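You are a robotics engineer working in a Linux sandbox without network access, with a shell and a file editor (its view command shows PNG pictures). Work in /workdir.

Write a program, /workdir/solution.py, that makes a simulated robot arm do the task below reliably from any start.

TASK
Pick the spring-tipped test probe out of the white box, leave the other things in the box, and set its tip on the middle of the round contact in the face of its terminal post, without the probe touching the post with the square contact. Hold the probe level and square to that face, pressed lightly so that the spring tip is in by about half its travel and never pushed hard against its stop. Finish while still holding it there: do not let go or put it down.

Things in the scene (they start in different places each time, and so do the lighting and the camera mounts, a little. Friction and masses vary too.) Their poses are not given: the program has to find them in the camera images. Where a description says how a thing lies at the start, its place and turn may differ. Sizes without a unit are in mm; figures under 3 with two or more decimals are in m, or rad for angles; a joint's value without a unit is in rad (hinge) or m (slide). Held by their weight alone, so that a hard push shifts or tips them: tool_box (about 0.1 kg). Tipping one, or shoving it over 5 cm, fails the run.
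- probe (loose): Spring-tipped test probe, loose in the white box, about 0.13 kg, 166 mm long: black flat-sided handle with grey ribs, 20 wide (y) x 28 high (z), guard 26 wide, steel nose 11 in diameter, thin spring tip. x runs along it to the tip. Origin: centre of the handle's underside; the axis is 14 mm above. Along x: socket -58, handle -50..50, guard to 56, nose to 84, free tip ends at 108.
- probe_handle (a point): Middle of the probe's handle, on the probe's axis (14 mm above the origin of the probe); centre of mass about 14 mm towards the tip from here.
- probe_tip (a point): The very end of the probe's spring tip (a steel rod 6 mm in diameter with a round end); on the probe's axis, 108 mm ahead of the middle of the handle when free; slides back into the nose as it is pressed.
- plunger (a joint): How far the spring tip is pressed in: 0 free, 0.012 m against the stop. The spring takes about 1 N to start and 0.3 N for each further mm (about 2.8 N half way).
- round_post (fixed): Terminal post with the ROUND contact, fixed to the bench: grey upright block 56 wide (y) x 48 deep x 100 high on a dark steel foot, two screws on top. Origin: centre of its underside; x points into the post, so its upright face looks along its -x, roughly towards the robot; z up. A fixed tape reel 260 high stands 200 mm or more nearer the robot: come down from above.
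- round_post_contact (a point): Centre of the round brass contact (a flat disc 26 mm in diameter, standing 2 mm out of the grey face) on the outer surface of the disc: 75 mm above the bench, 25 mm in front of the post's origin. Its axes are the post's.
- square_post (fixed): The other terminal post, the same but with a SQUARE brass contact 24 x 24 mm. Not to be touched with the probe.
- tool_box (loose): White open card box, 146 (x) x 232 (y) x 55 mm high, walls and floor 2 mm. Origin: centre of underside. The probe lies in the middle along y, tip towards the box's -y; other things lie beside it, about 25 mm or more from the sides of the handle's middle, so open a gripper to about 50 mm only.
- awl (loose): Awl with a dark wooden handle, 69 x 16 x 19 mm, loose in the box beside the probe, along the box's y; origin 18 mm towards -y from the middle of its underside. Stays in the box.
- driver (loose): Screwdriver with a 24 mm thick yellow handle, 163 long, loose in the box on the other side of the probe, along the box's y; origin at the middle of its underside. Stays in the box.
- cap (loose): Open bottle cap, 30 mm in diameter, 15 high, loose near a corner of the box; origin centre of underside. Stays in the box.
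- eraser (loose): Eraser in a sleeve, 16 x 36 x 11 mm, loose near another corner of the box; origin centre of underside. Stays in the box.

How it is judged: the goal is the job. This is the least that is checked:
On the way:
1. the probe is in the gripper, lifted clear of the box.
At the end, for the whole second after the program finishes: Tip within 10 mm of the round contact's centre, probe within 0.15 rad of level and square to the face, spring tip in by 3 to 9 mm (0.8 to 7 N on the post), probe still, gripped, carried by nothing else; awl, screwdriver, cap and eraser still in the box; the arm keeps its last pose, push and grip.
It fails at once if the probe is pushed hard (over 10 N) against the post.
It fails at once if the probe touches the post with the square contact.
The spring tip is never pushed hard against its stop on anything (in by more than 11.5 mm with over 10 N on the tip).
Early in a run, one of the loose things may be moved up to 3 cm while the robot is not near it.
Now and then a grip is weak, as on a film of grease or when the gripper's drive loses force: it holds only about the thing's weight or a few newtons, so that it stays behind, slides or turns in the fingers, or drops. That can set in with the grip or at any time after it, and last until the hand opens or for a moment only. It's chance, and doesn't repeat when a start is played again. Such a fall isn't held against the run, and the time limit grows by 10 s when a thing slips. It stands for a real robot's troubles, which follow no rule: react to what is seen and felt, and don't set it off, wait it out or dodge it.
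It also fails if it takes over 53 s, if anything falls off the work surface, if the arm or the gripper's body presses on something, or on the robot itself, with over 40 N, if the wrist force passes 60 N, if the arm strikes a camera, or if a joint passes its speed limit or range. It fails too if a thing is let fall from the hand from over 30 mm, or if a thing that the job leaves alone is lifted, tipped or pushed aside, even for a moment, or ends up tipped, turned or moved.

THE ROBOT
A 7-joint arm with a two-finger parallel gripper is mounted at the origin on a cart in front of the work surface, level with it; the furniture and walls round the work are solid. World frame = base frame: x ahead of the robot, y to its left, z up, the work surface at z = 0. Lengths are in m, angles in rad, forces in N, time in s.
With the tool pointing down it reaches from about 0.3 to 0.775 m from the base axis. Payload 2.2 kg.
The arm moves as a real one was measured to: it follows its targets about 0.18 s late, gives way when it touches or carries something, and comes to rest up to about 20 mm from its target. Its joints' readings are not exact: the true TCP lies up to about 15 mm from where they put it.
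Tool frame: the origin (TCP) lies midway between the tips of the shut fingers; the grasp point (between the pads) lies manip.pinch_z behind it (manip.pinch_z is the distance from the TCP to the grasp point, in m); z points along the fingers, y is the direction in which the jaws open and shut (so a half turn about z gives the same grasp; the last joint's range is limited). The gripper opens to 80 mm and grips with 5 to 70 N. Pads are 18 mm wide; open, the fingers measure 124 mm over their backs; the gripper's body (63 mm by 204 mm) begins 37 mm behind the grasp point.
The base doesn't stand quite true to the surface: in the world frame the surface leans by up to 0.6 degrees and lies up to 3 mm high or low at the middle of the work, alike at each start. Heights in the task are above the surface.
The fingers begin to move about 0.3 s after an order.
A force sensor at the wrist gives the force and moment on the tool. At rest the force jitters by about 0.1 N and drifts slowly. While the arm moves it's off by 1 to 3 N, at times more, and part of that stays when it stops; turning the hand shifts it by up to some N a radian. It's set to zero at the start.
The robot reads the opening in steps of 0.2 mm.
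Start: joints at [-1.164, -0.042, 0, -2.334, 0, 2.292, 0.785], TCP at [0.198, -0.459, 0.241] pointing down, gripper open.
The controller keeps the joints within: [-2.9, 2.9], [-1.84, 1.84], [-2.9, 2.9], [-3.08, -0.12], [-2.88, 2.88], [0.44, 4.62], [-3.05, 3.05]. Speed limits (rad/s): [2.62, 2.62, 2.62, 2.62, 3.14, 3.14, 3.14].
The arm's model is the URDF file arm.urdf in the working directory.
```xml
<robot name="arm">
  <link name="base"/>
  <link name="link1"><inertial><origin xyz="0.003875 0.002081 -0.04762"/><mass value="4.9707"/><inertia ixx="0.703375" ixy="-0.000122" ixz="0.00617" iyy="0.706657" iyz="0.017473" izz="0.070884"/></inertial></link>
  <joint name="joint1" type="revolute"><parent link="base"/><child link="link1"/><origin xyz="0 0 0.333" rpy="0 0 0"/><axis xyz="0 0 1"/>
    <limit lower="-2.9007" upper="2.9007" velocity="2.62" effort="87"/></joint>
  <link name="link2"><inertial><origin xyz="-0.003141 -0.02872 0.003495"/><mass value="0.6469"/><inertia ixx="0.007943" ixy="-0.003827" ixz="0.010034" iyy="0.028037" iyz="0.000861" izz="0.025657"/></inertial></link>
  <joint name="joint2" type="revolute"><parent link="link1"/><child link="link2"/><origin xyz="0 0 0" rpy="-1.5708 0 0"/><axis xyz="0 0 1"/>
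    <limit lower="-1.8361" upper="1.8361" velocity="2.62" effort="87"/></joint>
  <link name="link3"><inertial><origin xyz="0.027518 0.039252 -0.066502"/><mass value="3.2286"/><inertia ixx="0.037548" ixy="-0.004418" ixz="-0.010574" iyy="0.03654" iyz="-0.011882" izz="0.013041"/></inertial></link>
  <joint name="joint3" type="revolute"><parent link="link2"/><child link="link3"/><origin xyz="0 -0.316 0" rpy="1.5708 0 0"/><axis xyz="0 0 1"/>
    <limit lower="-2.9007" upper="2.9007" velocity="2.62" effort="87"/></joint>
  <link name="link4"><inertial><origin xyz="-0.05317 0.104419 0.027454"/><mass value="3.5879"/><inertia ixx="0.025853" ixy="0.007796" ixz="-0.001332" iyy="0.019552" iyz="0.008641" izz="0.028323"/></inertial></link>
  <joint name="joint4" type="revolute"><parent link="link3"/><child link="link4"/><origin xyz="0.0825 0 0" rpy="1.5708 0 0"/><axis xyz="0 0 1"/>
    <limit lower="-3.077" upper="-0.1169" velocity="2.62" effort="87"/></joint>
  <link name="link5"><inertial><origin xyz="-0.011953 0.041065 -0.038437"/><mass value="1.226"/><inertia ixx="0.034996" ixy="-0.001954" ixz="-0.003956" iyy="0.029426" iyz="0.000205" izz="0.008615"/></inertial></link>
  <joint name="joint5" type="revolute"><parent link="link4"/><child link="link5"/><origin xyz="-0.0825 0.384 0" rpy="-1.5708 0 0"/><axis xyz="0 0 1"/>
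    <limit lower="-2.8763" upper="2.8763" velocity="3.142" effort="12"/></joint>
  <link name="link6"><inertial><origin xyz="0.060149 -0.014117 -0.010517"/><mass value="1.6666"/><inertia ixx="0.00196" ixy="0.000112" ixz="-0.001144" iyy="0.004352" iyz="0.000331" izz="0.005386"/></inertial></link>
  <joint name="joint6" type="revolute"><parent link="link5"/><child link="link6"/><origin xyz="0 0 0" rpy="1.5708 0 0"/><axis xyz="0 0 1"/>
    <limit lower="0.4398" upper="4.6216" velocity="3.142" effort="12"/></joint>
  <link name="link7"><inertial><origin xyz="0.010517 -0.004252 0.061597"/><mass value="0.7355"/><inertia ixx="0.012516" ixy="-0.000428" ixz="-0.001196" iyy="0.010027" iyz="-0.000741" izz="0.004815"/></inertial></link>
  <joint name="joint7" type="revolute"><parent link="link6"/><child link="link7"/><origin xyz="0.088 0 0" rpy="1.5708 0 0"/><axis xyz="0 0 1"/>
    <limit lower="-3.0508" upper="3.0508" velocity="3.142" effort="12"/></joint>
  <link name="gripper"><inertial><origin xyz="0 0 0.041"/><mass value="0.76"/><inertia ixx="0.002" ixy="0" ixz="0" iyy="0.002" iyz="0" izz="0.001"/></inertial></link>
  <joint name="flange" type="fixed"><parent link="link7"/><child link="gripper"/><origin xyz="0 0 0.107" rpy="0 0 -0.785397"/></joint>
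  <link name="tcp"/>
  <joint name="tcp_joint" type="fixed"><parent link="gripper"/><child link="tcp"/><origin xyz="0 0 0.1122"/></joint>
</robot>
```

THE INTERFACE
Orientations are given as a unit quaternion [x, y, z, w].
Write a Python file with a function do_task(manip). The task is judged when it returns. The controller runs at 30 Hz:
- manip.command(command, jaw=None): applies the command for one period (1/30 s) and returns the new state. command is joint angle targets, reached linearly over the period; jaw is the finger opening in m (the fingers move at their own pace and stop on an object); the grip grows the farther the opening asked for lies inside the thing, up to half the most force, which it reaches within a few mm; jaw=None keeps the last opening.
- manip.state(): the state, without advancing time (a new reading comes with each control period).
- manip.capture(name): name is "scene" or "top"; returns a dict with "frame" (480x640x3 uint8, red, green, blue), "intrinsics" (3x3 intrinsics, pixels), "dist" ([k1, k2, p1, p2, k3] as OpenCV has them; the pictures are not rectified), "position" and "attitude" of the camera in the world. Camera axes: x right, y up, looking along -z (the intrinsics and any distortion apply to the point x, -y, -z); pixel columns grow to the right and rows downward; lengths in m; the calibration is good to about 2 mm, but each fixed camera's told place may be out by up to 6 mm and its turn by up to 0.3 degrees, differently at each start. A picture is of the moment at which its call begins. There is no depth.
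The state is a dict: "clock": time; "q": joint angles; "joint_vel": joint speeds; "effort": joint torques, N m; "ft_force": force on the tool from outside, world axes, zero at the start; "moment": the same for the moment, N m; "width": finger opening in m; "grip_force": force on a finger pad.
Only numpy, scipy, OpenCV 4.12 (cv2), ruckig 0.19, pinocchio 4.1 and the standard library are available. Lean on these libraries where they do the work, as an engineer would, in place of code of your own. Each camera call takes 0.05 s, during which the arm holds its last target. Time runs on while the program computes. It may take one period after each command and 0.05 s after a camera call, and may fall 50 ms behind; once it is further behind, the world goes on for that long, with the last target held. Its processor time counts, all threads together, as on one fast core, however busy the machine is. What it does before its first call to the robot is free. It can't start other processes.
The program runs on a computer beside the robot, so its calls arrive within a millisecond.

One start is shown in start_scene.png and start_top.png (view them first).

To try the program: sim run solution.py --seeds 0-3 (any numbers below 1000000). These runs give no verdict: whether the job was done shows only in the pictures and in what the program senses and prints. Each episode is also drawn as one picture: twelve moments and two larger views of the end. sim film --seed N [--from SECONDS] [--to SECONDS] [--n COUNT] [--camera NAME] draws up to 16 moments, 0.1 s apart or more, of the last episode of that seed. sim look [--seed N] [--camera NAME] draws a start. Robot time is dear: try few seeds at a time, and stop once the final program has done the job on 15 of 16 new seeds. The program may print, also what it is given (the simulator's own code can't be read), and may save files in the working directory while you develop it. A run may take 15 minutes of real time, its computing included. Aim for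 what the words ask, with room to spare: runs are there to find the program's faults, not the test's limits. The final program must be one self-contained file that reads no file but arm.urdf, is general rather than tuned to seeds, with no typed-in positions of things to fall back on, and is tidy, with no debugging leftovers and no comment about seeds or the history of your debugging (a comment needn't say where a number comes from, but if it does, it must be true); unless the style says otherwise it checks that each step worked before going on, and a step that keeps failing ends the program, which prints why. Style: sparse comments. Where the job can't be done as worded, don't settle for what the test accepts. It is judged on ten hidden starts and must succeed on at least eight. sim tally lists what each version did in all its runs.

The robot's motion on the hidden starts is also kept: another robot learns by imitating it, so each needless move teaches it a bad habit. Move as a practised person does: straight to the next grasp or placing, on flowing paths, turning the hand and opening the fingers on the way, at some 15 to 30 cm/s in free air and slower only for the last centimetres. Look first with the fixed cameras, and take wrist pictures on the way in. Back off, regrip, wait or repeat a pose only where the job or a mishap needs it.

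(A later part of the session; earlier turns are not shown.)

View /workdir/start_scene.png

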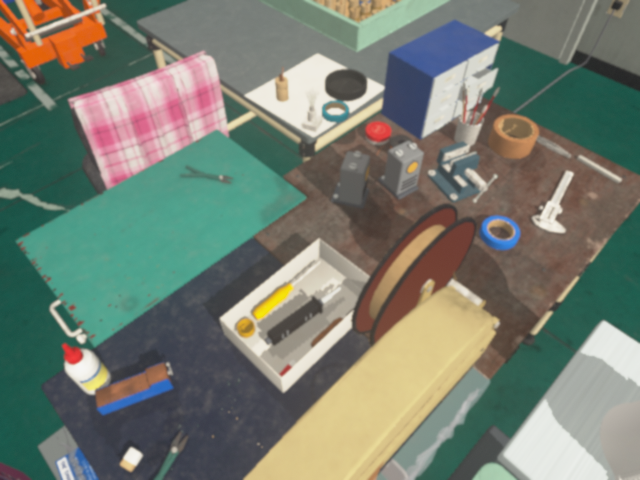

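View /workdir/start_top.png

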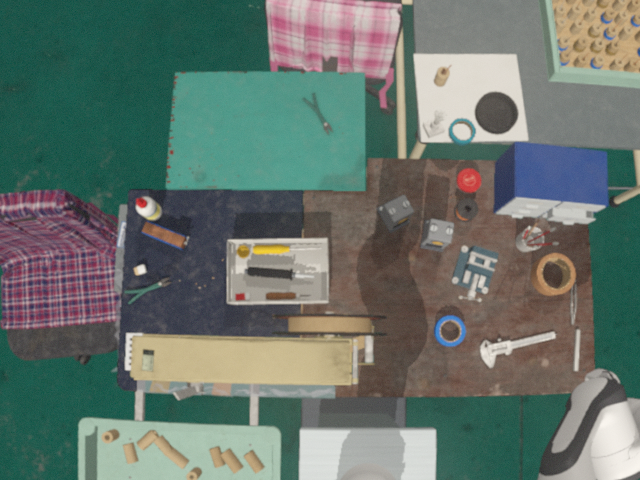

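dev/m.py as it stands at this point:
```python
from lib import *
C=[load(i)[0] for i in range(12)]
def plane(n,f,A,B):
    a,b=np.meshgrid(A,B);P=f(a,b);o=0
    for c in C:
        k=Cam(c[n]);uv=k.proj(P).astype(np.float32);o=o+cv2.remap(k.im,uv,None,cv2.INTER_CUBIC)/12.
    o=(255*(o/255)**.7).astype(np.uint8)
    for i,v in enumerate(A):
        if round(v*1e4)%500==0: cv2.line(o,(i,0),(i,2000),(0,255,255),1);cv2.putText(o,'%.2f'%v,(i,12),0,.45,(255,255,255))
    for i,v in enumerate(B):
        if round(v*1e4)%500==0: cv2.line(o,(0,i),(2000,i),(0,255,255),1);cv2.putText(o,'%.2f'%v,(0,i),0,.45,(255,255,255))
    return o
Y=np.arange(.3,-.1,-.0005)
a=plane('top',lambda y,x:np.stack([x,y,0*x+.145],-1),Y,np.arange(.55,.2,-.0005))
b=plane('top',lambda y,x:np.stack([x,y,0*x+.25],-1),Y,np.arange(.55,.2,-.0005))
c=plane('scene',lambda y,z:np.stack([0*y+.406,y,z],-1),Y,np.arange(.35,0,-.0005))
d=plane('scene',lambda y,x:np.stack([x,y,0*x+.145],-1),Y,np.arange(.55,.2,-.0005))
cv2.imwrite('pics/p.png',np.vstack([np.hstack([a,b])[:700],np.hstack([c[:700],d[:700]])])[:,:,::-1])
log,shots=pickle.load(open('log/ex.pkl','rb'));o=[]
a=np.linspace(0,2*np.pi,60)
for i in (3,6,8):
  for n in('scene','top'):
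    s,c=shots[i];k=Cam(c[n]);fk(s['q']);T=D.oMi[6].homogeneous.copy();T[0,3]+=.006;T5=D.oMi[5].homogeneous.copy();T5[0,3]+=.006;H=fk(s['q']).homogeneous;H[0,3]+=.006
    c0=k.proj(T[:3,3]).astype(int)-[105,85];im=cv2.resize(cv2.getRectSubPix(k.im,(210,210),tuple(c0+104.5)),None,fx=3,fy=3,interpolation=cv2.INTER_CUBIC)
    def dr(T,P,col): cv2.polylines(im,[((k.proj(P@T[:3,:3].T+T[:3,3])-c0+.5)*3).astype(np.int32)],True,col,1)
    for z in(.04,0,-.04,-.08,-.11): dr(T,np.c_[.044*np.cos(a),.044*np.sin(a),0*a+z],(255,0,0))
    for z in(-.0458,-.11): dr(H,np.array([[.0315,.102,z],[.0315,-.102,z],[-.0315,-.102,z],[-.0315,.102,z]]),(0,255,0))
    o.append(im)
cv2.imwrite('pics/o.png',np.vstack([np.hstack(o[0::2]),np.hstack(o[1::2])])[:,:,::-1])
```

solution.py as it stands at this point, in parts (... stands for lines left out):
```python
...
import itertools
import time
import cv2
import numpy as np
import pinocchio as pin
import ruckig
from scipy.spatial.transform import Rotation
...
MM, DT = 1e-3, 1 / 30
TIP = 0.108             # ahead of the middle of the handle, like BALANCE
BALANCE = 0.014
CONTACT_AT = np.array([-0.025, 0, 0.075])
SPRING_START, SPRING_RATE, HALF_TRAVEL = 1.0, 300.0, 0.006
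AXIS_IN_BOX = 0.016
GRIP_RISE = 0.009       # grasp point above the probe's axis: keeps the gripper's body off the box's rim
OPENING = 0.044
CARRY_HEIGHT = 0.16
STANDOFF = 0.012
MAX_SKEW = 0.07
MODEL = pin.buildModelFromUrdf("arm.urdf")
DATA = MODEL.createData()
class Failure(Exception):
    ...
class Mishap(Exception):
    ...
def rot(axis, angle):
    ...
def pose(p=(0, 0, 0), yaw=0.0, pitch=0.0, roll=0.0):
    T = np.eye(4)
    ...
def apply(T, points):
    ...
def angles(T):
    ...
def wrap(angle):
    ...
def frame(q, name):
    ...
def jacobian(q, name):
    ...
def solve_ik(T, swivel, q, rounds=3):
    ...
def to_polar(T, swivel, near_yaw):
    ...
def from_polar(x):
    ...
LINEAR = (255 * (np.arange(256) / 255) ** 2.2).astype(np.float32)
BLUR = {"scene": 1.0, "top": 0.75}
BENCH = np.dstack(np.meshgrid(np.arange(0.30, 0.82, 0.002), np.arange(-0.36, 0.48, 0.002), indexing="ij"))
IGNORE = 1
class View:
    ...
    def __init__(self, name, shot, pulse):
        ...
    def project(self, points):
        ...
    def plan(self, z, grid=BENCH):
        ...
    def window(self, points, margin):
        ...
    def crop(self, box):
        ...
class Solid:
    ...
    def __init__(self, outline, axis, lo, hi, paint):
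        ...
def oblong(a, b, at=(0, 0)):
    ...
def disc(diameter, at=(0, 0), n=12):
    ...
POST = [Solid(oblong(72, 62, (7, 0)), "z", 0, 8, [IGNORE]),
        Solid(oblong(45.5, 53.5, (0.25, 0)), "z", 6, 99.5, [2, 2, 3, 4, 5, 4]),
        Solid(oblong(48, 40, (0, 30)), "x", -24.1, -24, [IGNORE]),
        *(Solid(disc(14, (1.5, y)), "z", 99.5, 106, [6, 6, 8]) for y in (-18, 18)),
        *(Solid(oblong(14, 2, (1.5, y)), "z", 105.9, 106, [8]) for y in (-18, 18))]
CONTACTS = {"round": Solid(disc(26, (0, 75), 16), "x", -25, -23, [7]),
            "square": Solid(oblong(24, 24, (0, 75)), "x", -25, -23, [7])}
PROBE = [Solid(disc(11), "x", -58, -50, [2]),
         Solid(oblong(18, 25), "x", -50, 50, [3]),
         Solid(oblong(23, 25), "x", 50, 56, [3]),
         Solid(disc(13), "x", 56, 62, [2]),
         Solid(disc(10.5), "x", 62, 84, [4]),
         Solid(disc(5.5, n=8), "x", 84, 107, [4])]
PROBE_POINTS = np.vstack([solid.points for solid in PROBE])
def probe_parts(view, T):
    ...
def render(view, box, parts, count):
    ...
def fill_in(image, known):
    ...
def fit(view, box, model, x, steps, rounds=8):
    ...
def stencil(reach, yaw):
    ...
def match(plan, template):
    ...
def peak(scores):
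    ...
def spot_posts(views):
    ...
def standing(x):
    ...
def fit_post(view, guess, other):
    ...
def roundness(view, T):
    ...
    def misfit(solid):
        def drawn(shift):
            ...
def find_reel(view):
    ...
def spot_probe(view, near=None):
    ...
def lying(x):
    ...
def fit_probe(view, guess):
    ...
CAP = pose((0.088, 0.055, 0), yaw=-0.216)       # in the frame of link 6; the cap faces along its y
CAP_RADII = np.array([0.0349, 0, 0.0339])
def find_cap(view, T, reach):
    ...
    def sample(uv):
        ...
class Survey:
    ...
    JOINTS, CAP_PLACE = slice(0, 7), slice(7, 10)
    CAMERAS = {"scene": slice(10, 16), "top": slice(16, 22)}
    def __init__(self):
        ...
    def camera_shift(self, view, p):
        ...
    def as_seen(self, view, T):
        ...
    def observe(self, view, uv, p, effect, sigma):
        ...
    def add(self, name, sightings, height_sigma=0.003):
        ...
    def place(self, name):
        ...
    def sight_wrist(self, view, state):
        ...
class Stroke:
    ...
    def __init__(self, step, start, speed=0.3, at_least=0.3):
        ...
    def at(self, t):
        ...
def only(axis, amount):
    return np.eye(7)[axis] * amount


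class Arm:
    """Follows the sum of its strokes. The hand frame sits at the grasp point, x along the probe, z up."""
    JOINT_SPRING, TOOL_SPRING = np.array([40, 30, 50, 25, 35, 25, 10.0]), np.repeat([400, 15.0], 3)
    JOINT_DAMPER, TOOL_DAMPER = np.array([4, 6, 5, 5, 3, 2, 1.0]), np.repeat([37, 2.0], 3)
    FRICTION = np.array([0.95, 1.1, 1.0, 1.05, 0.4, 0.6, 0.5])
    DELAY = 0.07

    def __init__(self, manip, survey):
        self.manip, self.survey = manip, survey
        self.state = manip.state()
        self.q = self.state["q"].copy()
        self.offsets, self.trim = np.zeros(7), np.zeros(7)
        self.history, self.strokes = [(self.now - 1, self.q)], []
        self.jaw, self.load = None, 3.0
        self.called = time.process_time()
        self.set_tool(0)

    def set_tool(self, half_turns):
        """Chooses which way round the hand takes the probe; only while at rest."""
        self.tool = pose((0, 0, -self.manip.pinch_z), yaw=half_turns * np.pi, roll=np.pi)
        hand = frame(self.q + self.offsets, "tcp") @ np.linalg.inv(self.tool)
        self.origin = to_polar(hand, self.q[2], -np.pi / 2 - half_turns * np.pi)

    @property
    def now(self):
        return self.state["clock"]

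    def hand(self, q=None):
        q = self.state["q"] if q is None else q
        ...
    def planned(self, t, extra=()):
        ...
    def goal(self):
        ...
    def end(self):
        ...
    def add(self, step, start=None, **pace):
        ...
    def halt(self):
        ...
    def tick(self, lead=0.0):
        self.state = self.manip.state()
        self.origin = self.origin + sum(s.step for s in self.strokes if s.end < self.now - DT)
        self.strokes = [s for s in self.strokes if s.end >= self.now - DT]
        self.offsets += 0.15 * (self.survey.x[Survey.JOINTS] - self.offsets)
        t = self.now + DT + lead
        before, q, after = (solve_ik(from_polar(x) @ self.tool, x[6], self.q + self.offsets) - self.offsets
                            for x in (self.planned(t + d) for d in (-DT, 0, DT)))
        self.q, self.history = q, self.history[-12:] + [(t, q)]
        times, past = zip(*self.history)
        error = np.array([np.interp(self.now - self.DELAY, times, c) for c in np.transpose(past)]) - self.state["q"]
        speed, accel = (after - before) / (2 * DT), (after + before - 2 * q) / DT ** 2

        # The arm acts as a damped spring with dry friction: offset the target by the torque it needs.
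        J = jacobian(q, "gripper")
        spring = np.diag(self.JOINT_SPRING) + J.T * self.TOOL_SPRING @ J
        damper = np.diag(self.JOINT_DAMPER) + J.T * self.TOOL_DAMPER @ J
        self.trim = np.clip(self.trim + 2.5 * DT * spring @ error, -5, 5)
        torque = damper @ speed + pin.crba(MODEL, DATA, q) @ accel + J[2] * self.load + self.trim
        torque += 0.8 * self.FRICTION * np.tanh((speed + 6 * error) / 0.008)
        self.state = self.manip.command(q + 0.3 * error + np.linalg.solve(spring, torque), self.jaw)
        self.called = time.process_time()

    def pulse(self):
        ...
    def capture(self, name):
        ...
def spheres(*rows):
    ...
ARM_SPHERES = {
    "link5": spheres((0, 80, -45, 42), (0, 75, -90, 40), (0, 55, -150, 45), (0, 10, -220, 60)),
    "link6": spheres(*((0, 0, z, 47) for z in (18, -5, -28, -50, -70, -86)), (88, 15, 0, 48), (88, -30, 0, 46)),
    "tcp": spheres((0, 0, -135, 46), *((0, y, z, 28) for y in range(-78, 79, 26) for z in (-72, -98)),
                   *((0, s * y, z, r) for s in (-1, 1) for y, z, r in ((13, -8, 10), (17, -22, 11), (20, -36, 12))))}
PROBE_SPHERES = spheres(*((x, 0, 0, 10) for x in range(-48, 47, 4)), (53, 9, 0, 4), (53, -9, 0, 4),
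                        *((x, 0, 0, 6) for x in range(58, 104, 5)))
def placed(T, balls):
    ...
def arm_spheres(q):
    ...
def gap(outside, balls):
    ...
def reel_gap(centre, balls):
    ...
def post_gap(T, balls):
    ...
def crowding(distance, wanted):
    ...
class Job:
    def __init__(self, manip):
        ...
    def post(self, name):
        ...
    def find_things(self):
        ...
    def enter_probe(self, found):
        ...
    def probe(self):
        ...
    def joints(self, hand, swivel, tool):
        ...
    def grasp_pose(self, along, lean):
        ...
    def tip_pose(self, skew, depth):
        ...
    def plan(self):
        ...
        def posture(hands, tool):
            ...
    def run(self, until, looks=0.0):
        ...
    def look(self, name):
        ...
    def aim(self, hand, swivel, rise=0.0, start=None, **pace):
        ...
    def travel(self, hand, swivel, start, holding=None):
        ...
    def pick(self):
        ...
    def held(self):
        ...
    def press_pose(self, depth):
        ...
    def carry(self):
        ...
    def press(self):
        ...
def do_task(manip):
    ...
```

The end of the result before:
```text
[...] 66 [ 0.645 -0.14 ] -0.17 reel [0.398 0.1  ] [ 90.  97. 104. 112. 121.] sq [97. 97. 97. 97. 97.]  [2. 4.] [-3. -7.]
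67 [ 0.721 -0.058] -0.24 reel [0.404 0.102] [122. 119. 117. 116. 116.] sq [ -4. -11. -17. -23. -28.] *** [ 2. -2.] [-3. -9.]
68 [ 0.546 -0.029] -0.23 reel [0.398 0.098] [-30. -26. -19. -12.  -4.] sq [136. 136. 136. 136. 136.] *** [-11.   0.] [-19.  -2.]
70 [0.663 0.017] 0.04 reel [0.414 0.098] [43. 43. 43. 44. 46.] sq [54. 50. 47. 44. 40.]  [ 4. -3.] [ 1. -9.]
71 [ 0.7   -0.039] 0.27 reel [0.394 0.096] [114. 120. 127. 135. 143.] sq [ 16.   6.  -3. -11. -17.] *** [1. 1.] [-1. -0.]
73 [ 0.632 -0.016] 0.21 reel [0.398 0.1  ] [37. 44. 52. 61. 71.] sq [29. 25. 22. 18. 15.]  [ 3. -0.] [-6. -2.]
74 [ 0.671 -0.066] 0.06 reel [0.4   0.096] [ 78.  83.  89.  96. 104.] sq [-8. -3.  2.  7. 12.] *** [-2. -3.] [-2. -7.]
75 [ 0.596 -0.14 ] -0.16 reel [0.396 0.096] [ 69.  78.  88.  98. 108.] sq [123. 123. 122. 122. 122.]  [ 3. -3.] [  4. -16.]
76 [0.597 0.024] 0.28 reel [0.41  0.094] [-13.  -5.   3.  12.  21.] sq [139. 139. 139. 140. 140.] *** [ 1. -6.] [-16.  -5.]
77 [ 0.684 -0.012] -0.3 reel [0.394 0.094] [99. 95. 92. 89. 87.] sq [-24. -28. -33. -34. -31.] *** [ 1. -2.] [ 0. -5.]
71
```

```bash
cd /workdir; cat > dev/rec_head.py <<'E'


import pickle as _pk, os as _os
class _Rec:
    def __init__(s, m): s.m=m; s.pinch_z=m.pinch_z; s.log=[]; s.shots=[]; s.ev=[]
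    def state(s): return s.m.state()
    def command(s, c, jaw=None):
        jaw=_hook(s,jaw)
        r=s.m.command(c,jaw); s.log.append((np.array(c),jaw,r,_J[0].arm.planned(r['clock']-.07),_J[0].survey.x[:22].copy())); return r
    def capture(s, n):
        st=s.m.state(); r=s.m.capture(n); s.shots.append((n,st,r)); s.ev.append(_snap()); return r
def _hook(s,jaw): return jaw
def _snap():
    j=_J[0]
    try: return dict(x=j.survey.x.copy(),tool=j.arm.tool,held=j.held(),round=j.post('round'))
    except Exception: return dict(x=j.survey.x.copy(),tool=j.arm.tool)
_J=[None]; _init=Job.__init__
def _i(self,m): _J[0]=self; _init(self,m)
Job.__init__=_i
_do=do_task
def _after(j): pass
def do_task(m):
    r=_Rec(m)
    try: _do(r); _after(_J[0])
    finally:
        _pk.dump(dict(log=r.log,shots=r.shots,ev=r.ev,points=_J[0].survey.points,yaws=getattr(_J[0],'yaws',0)),open('log/last.pkl','wb'))
E
cat > dev/go.sh <<'E'
#!/bin/bash
# usage: go.sh "seeds" [extra.py]
cd /workdir; cat solution.py dev/rec_head.py $2 > dev/rec.py
for s in $1; do sim run dev/rec.py --seeds $s | grep -v '^1 run'; mv log/last.pkl log/r$s.pkl; done
E
chmod +x dev/go.sh; dev/go.sh 10
cat > dev/pl.py <<'E'
import sys;sys.path.insert(0,'.')
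import solution as S,lib,pickle,numpy as np,cv2
R=pickle.load(open('log/r%s.pkl'%sys.argv[1],'rb'));log=R['log']
if len(sys.argv)>2: log=[l for l in log if float(sys.argv[2])<l[2]['clock']<float(sys.argv[3])]
t=np.array([l[2]['clock'] for l in log]);tool=R['ev'][-1]['tool']
H=np.array([S.frame(l[2]['q']+l[4][:7],'tcp')@np.linalg.inv(tool) for l in log]);P=np.array([S.from_polar(l[3]) for l in log])
g=lambda k:[l[2][k] for l in log]
ext=[l[2]['effort']-lib.pin.computeGeneralizedGravity(lib.M,lib.D,l[2]['q']) for l in log]
lib.plot([('P',H[:,:3,3]),('v',np.gradient(H[:,:3,3],t,axis=0)),('err mm',1e3*(H-P)[:,:3,3]),('F',g('ft_force')),('M',g('moment')),('w mm,grip',np.c_[np.array(g('width'))*1e3,g('grip_force')]),('dq',[l[4][:7] for l in log]),('tau',ext)],t,'pics/p.png')
E
python3 dev/pl.py 10
```

View /workdir/pics/p.png

```text
seed 10: ran (13.44 s, 0.42 s of it while the program computed)
  peaks (forces smoothed over 0.04 s; joint_speed as a share of its limit): {'wrist_N': 30.01, 'joint_speed': 0.63}
  printed:
    votes [438. -91.] round [0.674 0.028 0.09 ] -0.11
    plan [0.014 0.    0.058] 0 [[0.16, -0.2, -0.0, 0.018, 2.607], [0.238, -0.2, 0.0, 0.011, 0.853]]
    bow [(np.float64(0.049), 0)]
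    grip 5.1583 0.02784 34.599864188909066
    bow [(np.float64(0.046), 0)]
    held [-0.0146  0.     -0.0156] 9.0417
    force 0.04036633266124439
    [-0.     -0.0061  0.0036  0.0017  0.0021  0.0062  0.      0.0003  0.0046
      0.0001  0.0009 -0.0002  0.0055 -0.0007  0.0041  0.0003 -0.      0.0023
     -0.0006 -0.0023  0.0007 -0.0006]
seed 10 drawn, picture: /workdir/pics/film_14_10.png
```

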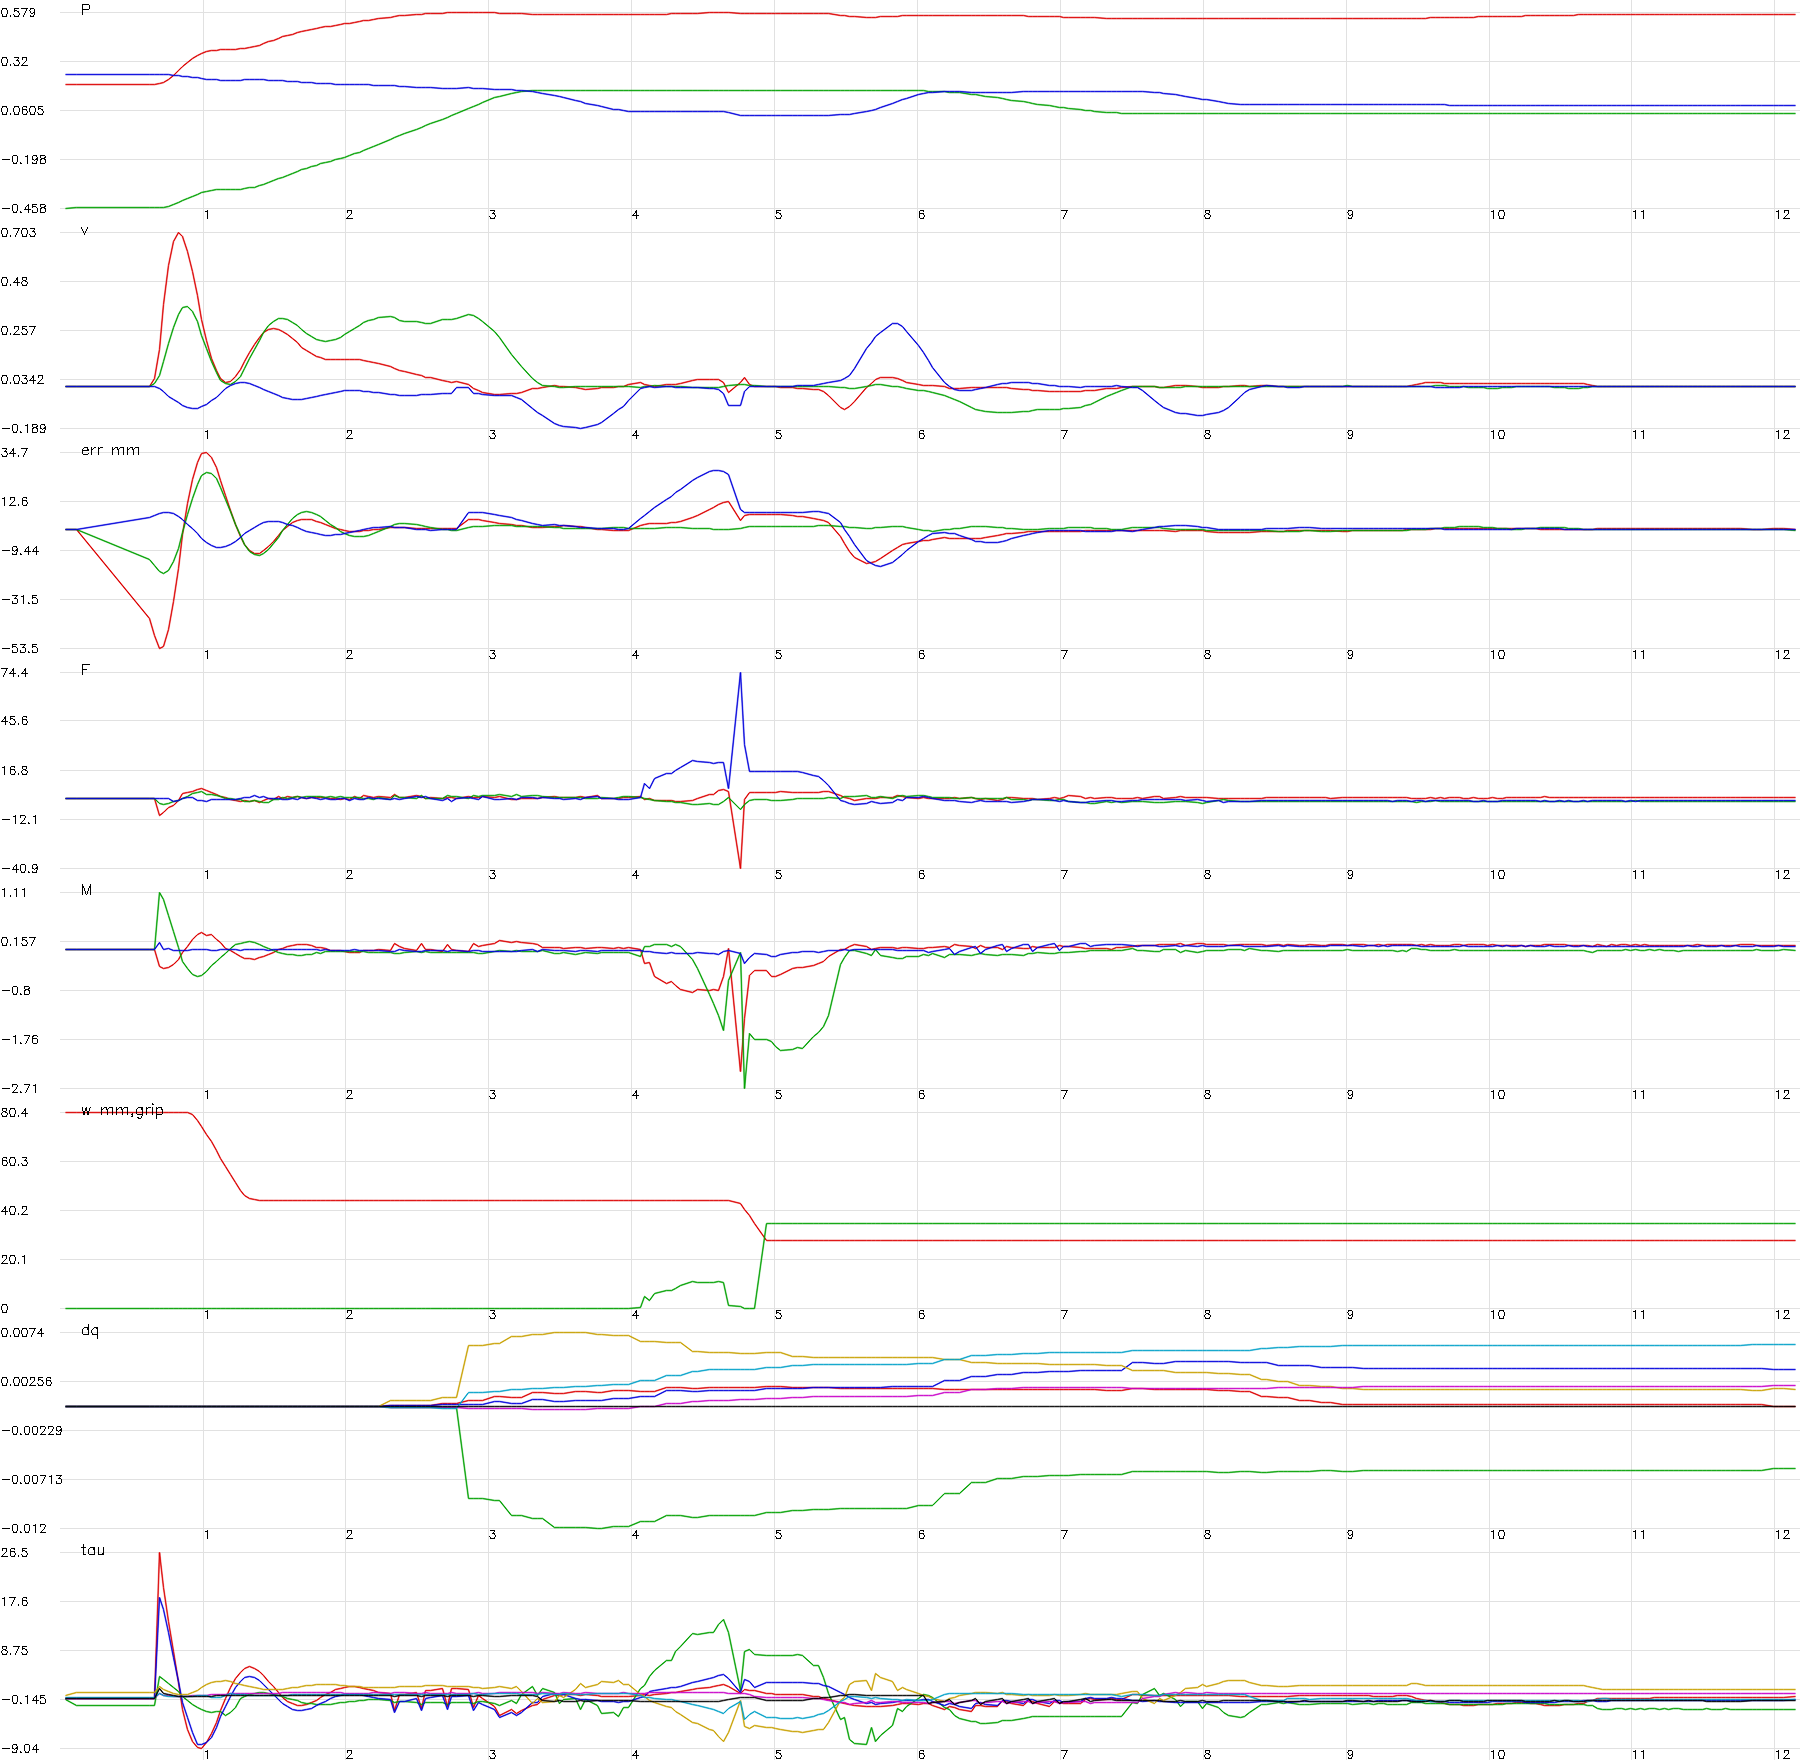

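```bash
cd /workdir; cat > dev/sh.py <<'E'
import sys;sys.path.insert(0,'.')
import solution as S,pickle,numpy as np,cv2
R=pickle.load(open('log/r%s.pkl'%sys.argv[1],'rb'));a,b=float(sys.argv[2]),float(sys.argv[3]);name=sys.argv[4];o=[]
for (n,st,c),ev in zip(R['shots'],R['ev']):
    if n!=name or not a<=st['clock']<=b: continue
    v=S.View(n,c,lambda:0);sv=S.Survey();sv.x=ev['x'];H=S.frame(st['q']+ev['x'][:7],'tcp')@np.linalg.inv(ev['tool']);H=sv.as_seen(v,H)
    ctr=v.project(H[:3,3]) if len(sys.argv)<6 else np.array(eval(sys.argv[5]));c0=ctr.astype(int)-[75,55]
    im=cv2.getRectSubPix(v.image,(151,111),tuple(c0+[75.,55.]));im=cv2.resize((255*(im/255)**.75).astype(np.uint8),None,fx=3.2,fy=3.2,interpolation=cv2.INTER_CUBIC)
    def dot(p,col): cv2.circle(im,((v.project(p)-c0+.5)*3.2).astype(int),2,col,-1)
    dot(H[:3,3],(0,255,255))
    if 'held' in ev:
        for x in(-.058,.056,.084,.108): dot(S.apply(H@ev['held'],(x,0,0)),(255,0,0))
        dot(S.apply(sv.as_seen(v,ev['round']),S.CONTACT_AT),(0,255,0))
    cv2.putText(im,'%.2f'%st['clock'],(4,16),0,.6,(255,0,255),2);o.append(im)
if len(o)>20:o=[o[i] for i in np.linspace(0,len(o)-1,20).astype(int)]
while len(o)%4:o.append(0*o[0])
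cv2.imwrite('pics/o.png',np.vstack([np.hstack(o[i:i+4]) for i in range(0,len(o),4)])[:,:,::-1])
E
python3 dev/sh.py 10 0 13 scene "(325,255)"
```

View /workdir/pics/o.png

View /workdir/pics/film_14_10.png

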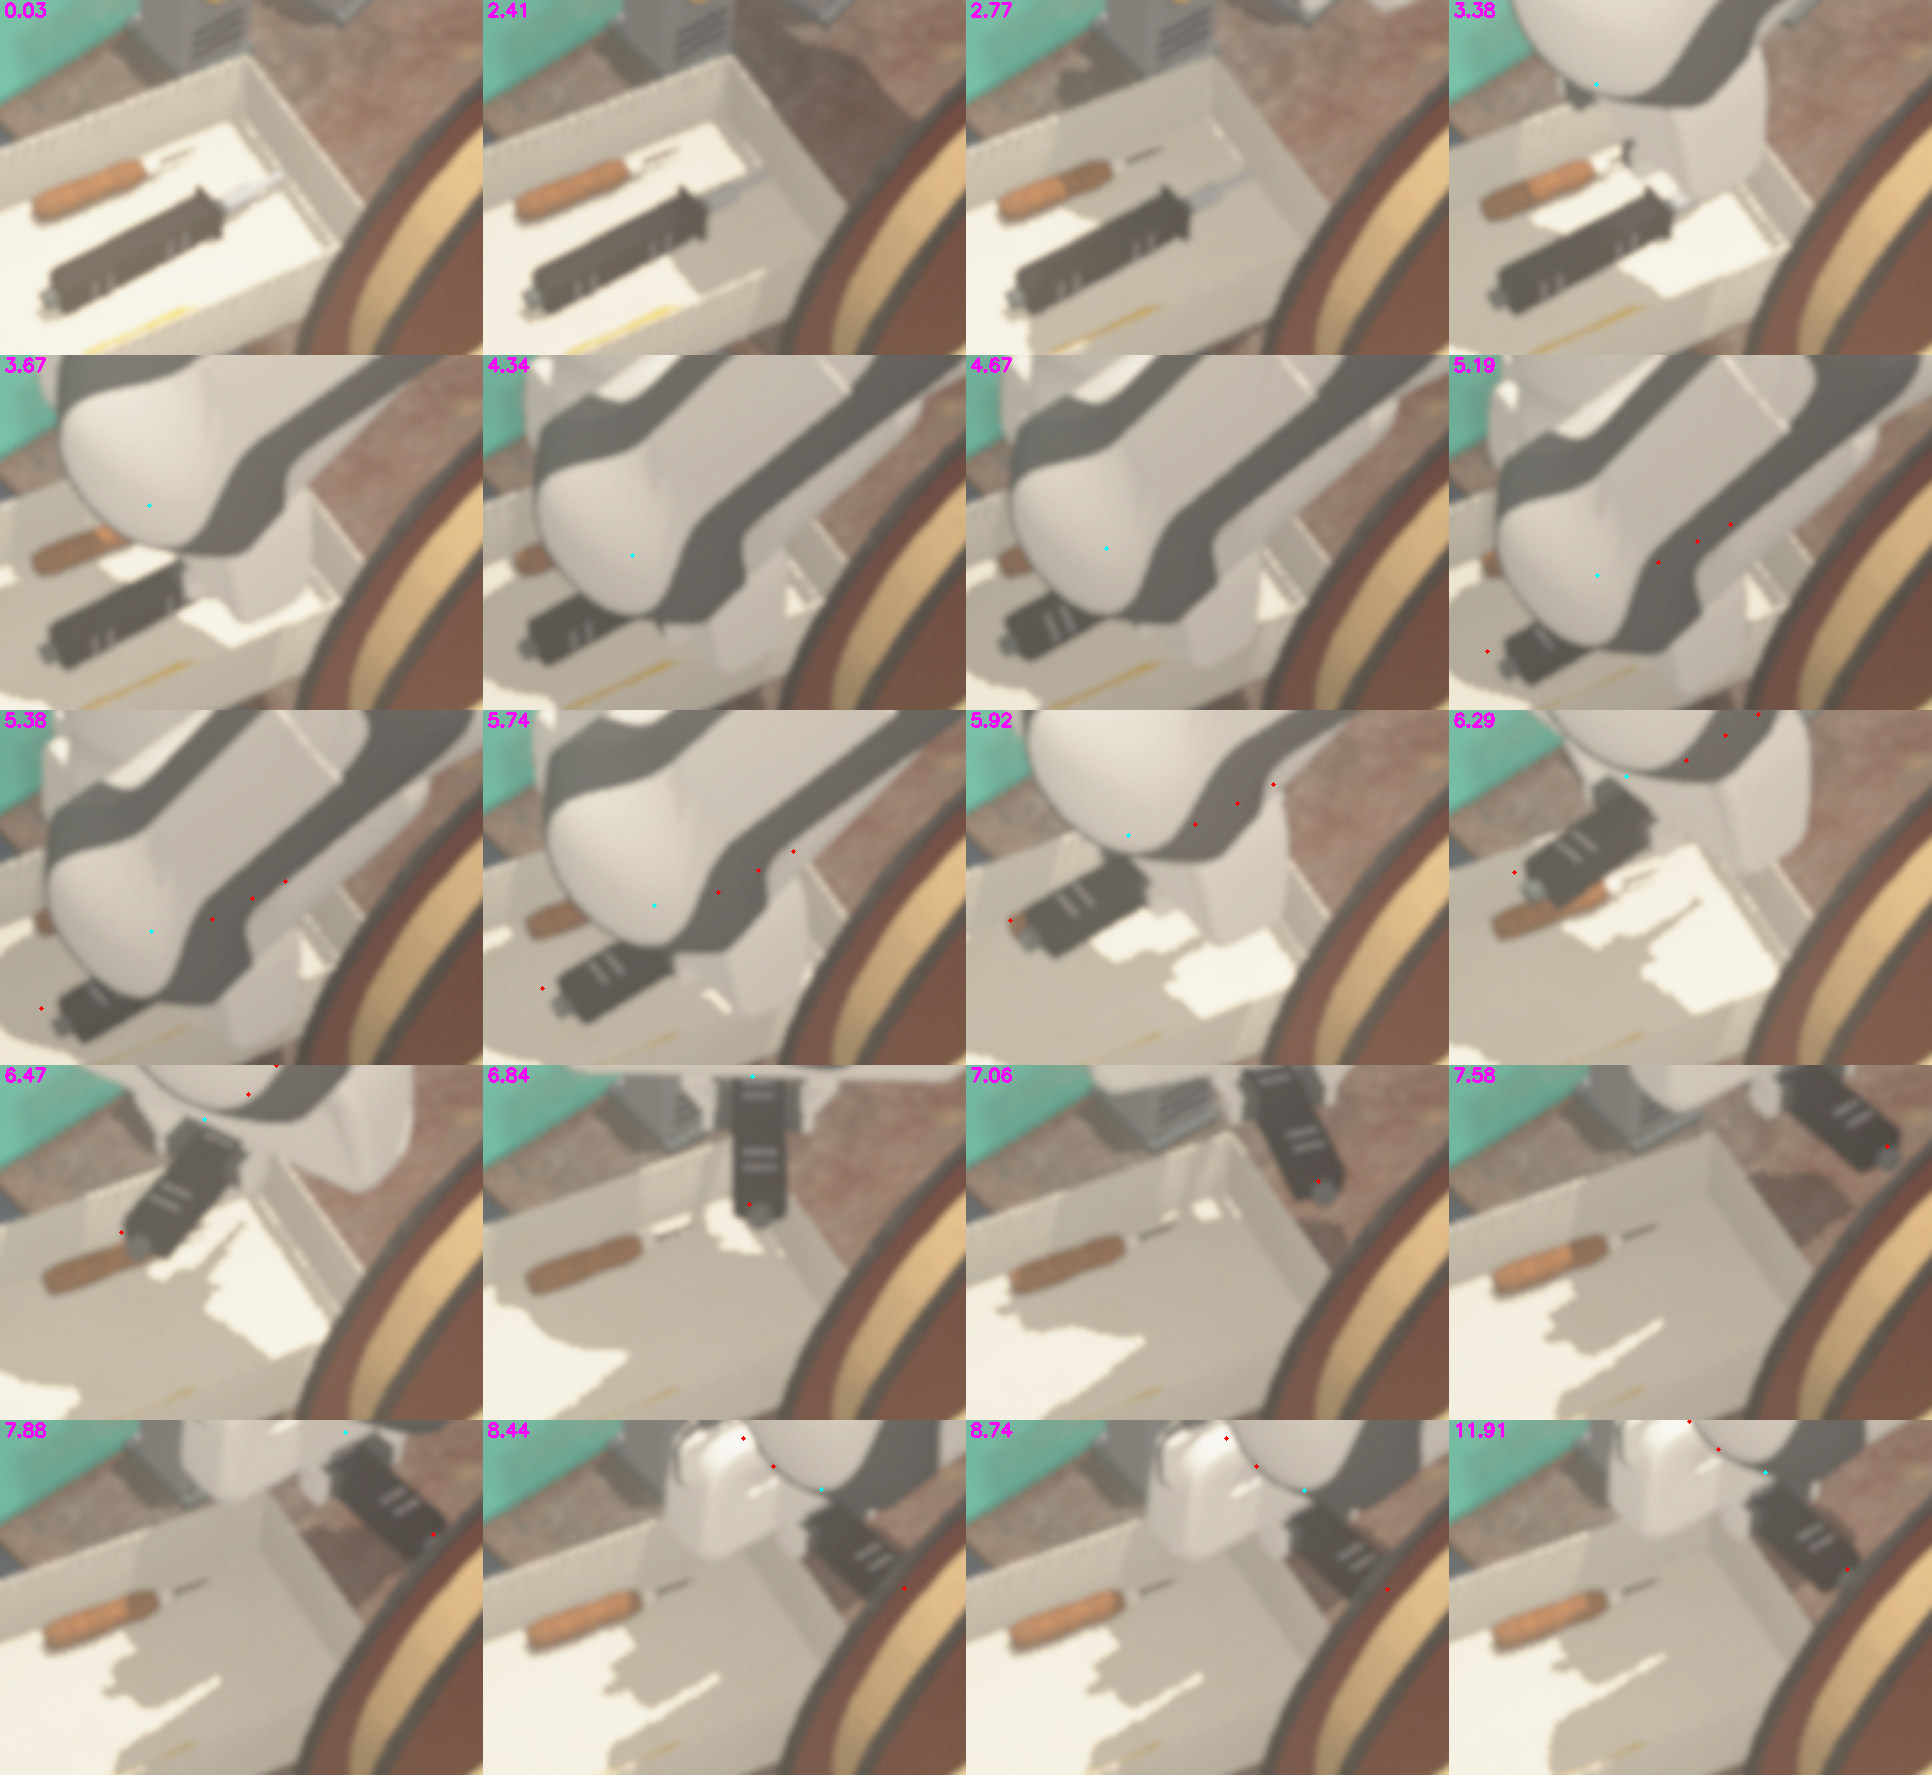

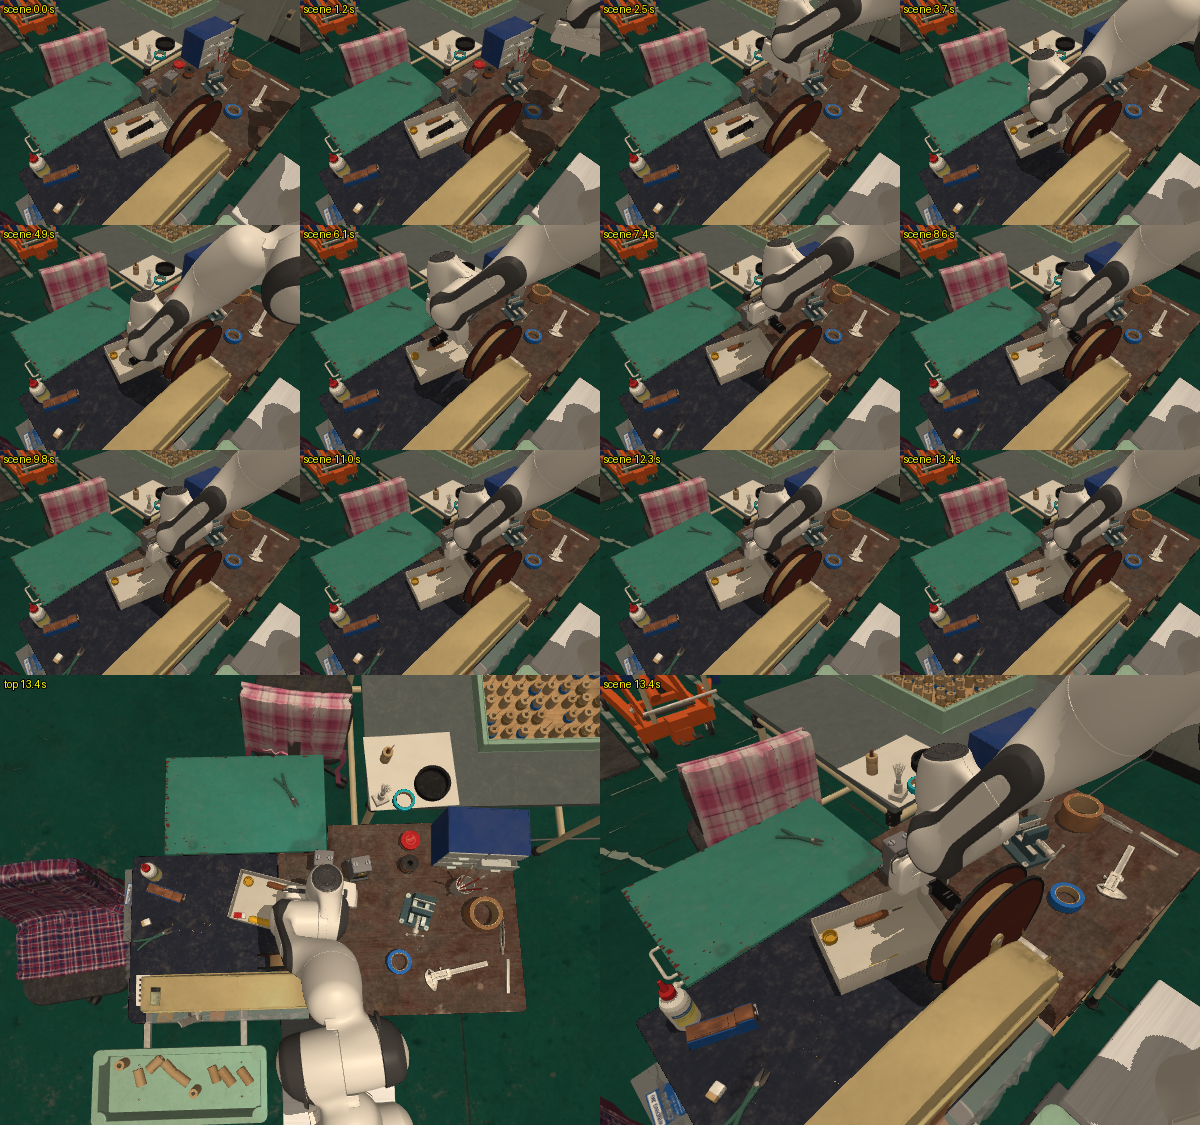

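```bash
cd /workdir; python3 - <<'E'
s=open('solution.py').read()
s=s.replace('''        self.set_tool(0)

''','''        self.now = self.state["clock"]
        self.set_tool(0)

''')
s=s.replace('''    @property
    def now(self):
        return self.state["clock"]

''','')
s=s.replace('''        self.history, self.strokes = [(self.now - 1, self.q)], []''','''        self.history, self.strokes = [(-1.0, self.q)], []''')
s=s.replace('''        self.state = self.manip.state()
        self.origin =''','''        state = self.manip.state()
        self.now += min(state["clock"] - self.state["clock"], 0.06)     # the plan waits out any long stall
        self.state = state
        self.origin =''')
s=s.replace('''self.jaw)
        self.called''','''self.jaw)
        self.now += DT
        self.called''')
open('solution.py','w').write(s)
s=open('dev/rec_head.py').read()
s=s.replace("planned(r['clock']-.07)","planned(_J[0].arm.now+1/30-.07)")
open('dev/rec_head.py','w').write(s)
E
cat > dev/x_cal.py <<'E'
def _do(m):
    j=Job(m);a=j.arm;j.find_things();j.wind=0;a.jaw=0.0
    def go(p,yaw,pitch,roll,sw,**k):
        s=j.aim(pose(p,yaw,pitch,roll),sw,**k);j.run(s.end+.1);j.run(a.now+.15,.01)
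    go((.56,-.12,.2),0,0,0,0)
    for p,pi,ro,sw in [((.56,-.12,.17),.5,0,0),((.56,-.1,.17),-.45,0,0),((.6,0,.2),0,.45,0),((.6,0,.2),0,-.45,0),((.6,0,.16),0,0,-1),((.6,0,.16),0,0,.8),((.62,.2,.13),.5,0,0),((.68,.2,.12),-.4,0,0),((.58,.25,.09),0,0,0)]:
        go(p,0,pi,ro,sw)
    for name in('round','square'):
        p=j.survey.place(name);T=j.post(name);top=apply(T,(-.008,0,0))
        go((*a.hand()[:2,3],.16),0,0,0,0) if name=='square' else 0
        go((top[0],top[1],.16),0,0,0,0);go((top[0],top[1],.13),0,0,0,0)
        f0=a.state['ft_force'][2];a.add(only(2,-.04),speed=.012)
        while a.state['ft_force'][2]-f0<3 and a.now<a.end(): a.tick()
        print('touch',name,a.now,frame(a.state['q'],'tcp')[:3,3],a.hand()[:3,3],p);a.halt();j.run(a.now+.3,.01)
    go((*a.hand()[:2,3],.16),0,0,0,0)
E
cp log/r10.pkl log/first10.pkl; dev/go.sh 10 dev/x_cal.py; mv log/r10.pkl log/rc10.pkl
cat > dev/cal.py <<'E'
import sys;sys.path.insert(0,'.')
import solution as S,pickle,numpy as np,pinocchio as pin
np.set_printoptions(suppress=True,linewidth=200,precision=2)
def load(f):
    R=pickle.load(open(f,'rb'));O=[]
    for (n,st,c),ev in zip(R['shots'],R['ev']):
        v=S.View(n,c,lambda:0);q=st['q'];T=S.frame(q,'link6')@S.CAP
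        uv=S.find_cap(v,T,18);sp=np.linalg.norm(S.jacobian(q,'link6')[:3]@st['joint_vel'])
        if uv is not None and sp<.03:O.append((v,q,uv,st['clock']))
    return R,O
if __name__=='__main__':
  R,O=load(sys.argv[1])
  from scipy.optimize import least_squares
  sig=np.r_[[.006]*7,.02,.02,.02,[.003]*12]
  def res(x):
    r=[]
    for v,q,uv,t in O:
        p=S.apply(S.frame(q+x[:7],'link6'),S.CAP[:3,3]+x[7:10]);c=x[S.Survey.CAMERAS[v.name]];r.append(uv-v.project(p+c[:3]+np.cross(c[3:],p-v.p)))
    return np.array(r)
  r=least_squares(lambda z:np.r_[res(z*sig).ravel()/.3,z],np.zeros(22),loss='soft_l1',f_scale=2);x=r.x*sig
  print(x*1e3);print(np.sqrt(np.diag(np.linalg.inv(r.jac.T@r.jac)))*sig*1e3)
  for o,a,b in zip(O,res(0*x),res(x)):print(o[0].name,round(o[3],1),a,b,(S.frame(o[1]+x[:7],'tcp')-S.frame(o[1],'tcp'))[:3,3]*1e3)
E
python3 dev/cal.py log/rc10.pkl
```

```text
seed 10: ran (27.92 s, 0.38 s of it while the program computed)
  peaks (forces smoothed over 0.04 s; joint_speed as a share of its limit): {'wrist_N': 6.77, 'joint_speed': 0.71}
  printed:
    votes [438. -91.] round [0.674 0.028 0.09 ] -0.11
    touch round 19.843333333333476 [0.66333534 0.0242647  0.10627085] [0.66534604 0.02868319 0.11593673] [0.67328391 0.02764426 0.09003058]
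    touch square 24.82666666666703 [ 0.64297362 -0.08362777  0.10604264] [ 0.64570225 -0.07982018  0.11563336] [ 0.65380331 -0.07879059  0.08938516]
seed 10 drawn, picture: /workdir/pics/film_15_10.png
[-1.43  2.8   6.7  -6.7   2.88  0.12 -0.    0.65 17.63  1.84 -1.33  3.64  0.72 -0.19 -0.66 -1.4  -0.02 -0.19 -3.65  1.56 -0.1  -0.11]
[2.53 1.37 1.31 1.69 5.94 6.   6.   0.71 0.77 0.82 1.58 1.24 1.62 1.66 2.59 2.13 1.98 2.09 2.29 1.92 1.95 2.21]
top 3.0 [ 0.28 -1.21] [-0.01  0.2 ] [-2.5   4.   -4.38]
top 4.2 [-0.92 -5.91] [-0.23 -0.28] [-2.38  4.11 -3.89]
top 5.8 [0.46 4.12] [-0.03 -0.44] [-3.21  3.34 -4.4 ]
top 7.0 [ 4.24 -1.18] [ 0.25 -0.23] [-2.98  3.89 -4.02]
top 8.6 [-5.91 -1.74] [ 0.09 -0.19] [-3.34  3.22 -4.65]
scene 8.7 [-6.76 -7.  ] [-0.09  0.14] [-3.35  3.22 -4.65]
top 10.1 [ 0.5  -0.53] [-0.08  0.35] [-3.55  1.2  -5.23]
scene 10.2 [ 1.77 -9.09] [0.21 0.04] [-3.57  1.21 -5.22]
top 12.1 [-0.89 -1.67] [-0.01  0.24] [-2.91  4.75 -2.36]
scene 12.2 [ -0.47 -11.28] [-0.22 -0.24] [-2.93  4.75 -2.34]
top 15.1 [-1.75  2.05] [-0.17 -0.44] [-4.39  2.56 -4.97]
scene 15.2 [ 1.14 -5.15] [-0.05  0.41] [-4.39  2.57 -4.96]
top 16.3 [-1.61 -0.78] [0.05 0.21] [-5.01  1.92 -4.34]
scene 16.4 [-2.68 -8.07] [ 0.05 -0.25] [-5.01  1.92 -4.34]
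top 17.9 [-0.55 -1.83] [0.08 0.04] [-3.4   3.66 -4.72]
top 18.8 [-0.57 -1.78] [ 0.04 -0.1 ] [-3.61  3.66 -4.64]
scene 18.9 [-0.81 -8.77] [-0.1  -0.09] [-3.61  3.66 -4.64]
top 20.2 [-0.66 -1.59] [-0.05  0.  ] [-3.7   3.66 -4.61]
scene 20.4 [-0.72 -8.57] [-0.07 -0.18] [-3.7   3.66 -4.61]
top 20.5 [-0.56 -1.62] [ 0.04 -0.02] [-3.7   3.66 -4.61]
top 21.6 [-0.6  -1.78] [0.03 0.1 ] [-3.39  3.66 -4.72]
top 22.7 [-0.12 -1.7 ] [-0.04  0.09] [-2.82  4.14 -4.64]
scene 23.5 [ 0.71 -8.43] [0.25 0.12] [-3.03  4.18 -4.56]
top 23.6 [-0.07 -1.42] [0.04 0.16] [-3.03  4.18 -4.56]
scene 25.2 [ 0.57 -8.21] [0.08 0.05] [-3.12  4.2  -4.52]
top 25.4 [-0.31 -1.25] [-0.19  0.25] [-3.12  4.2  -4.52]
scene 25.5 [ 0.46 -8.2 ] [-0.03  0.06] [-3.12  4.2  -4.52]
top 26.4 [ 0.08 -1.83] [ 0.16 -0.06] [-2.79  4.14 -4.66]
```

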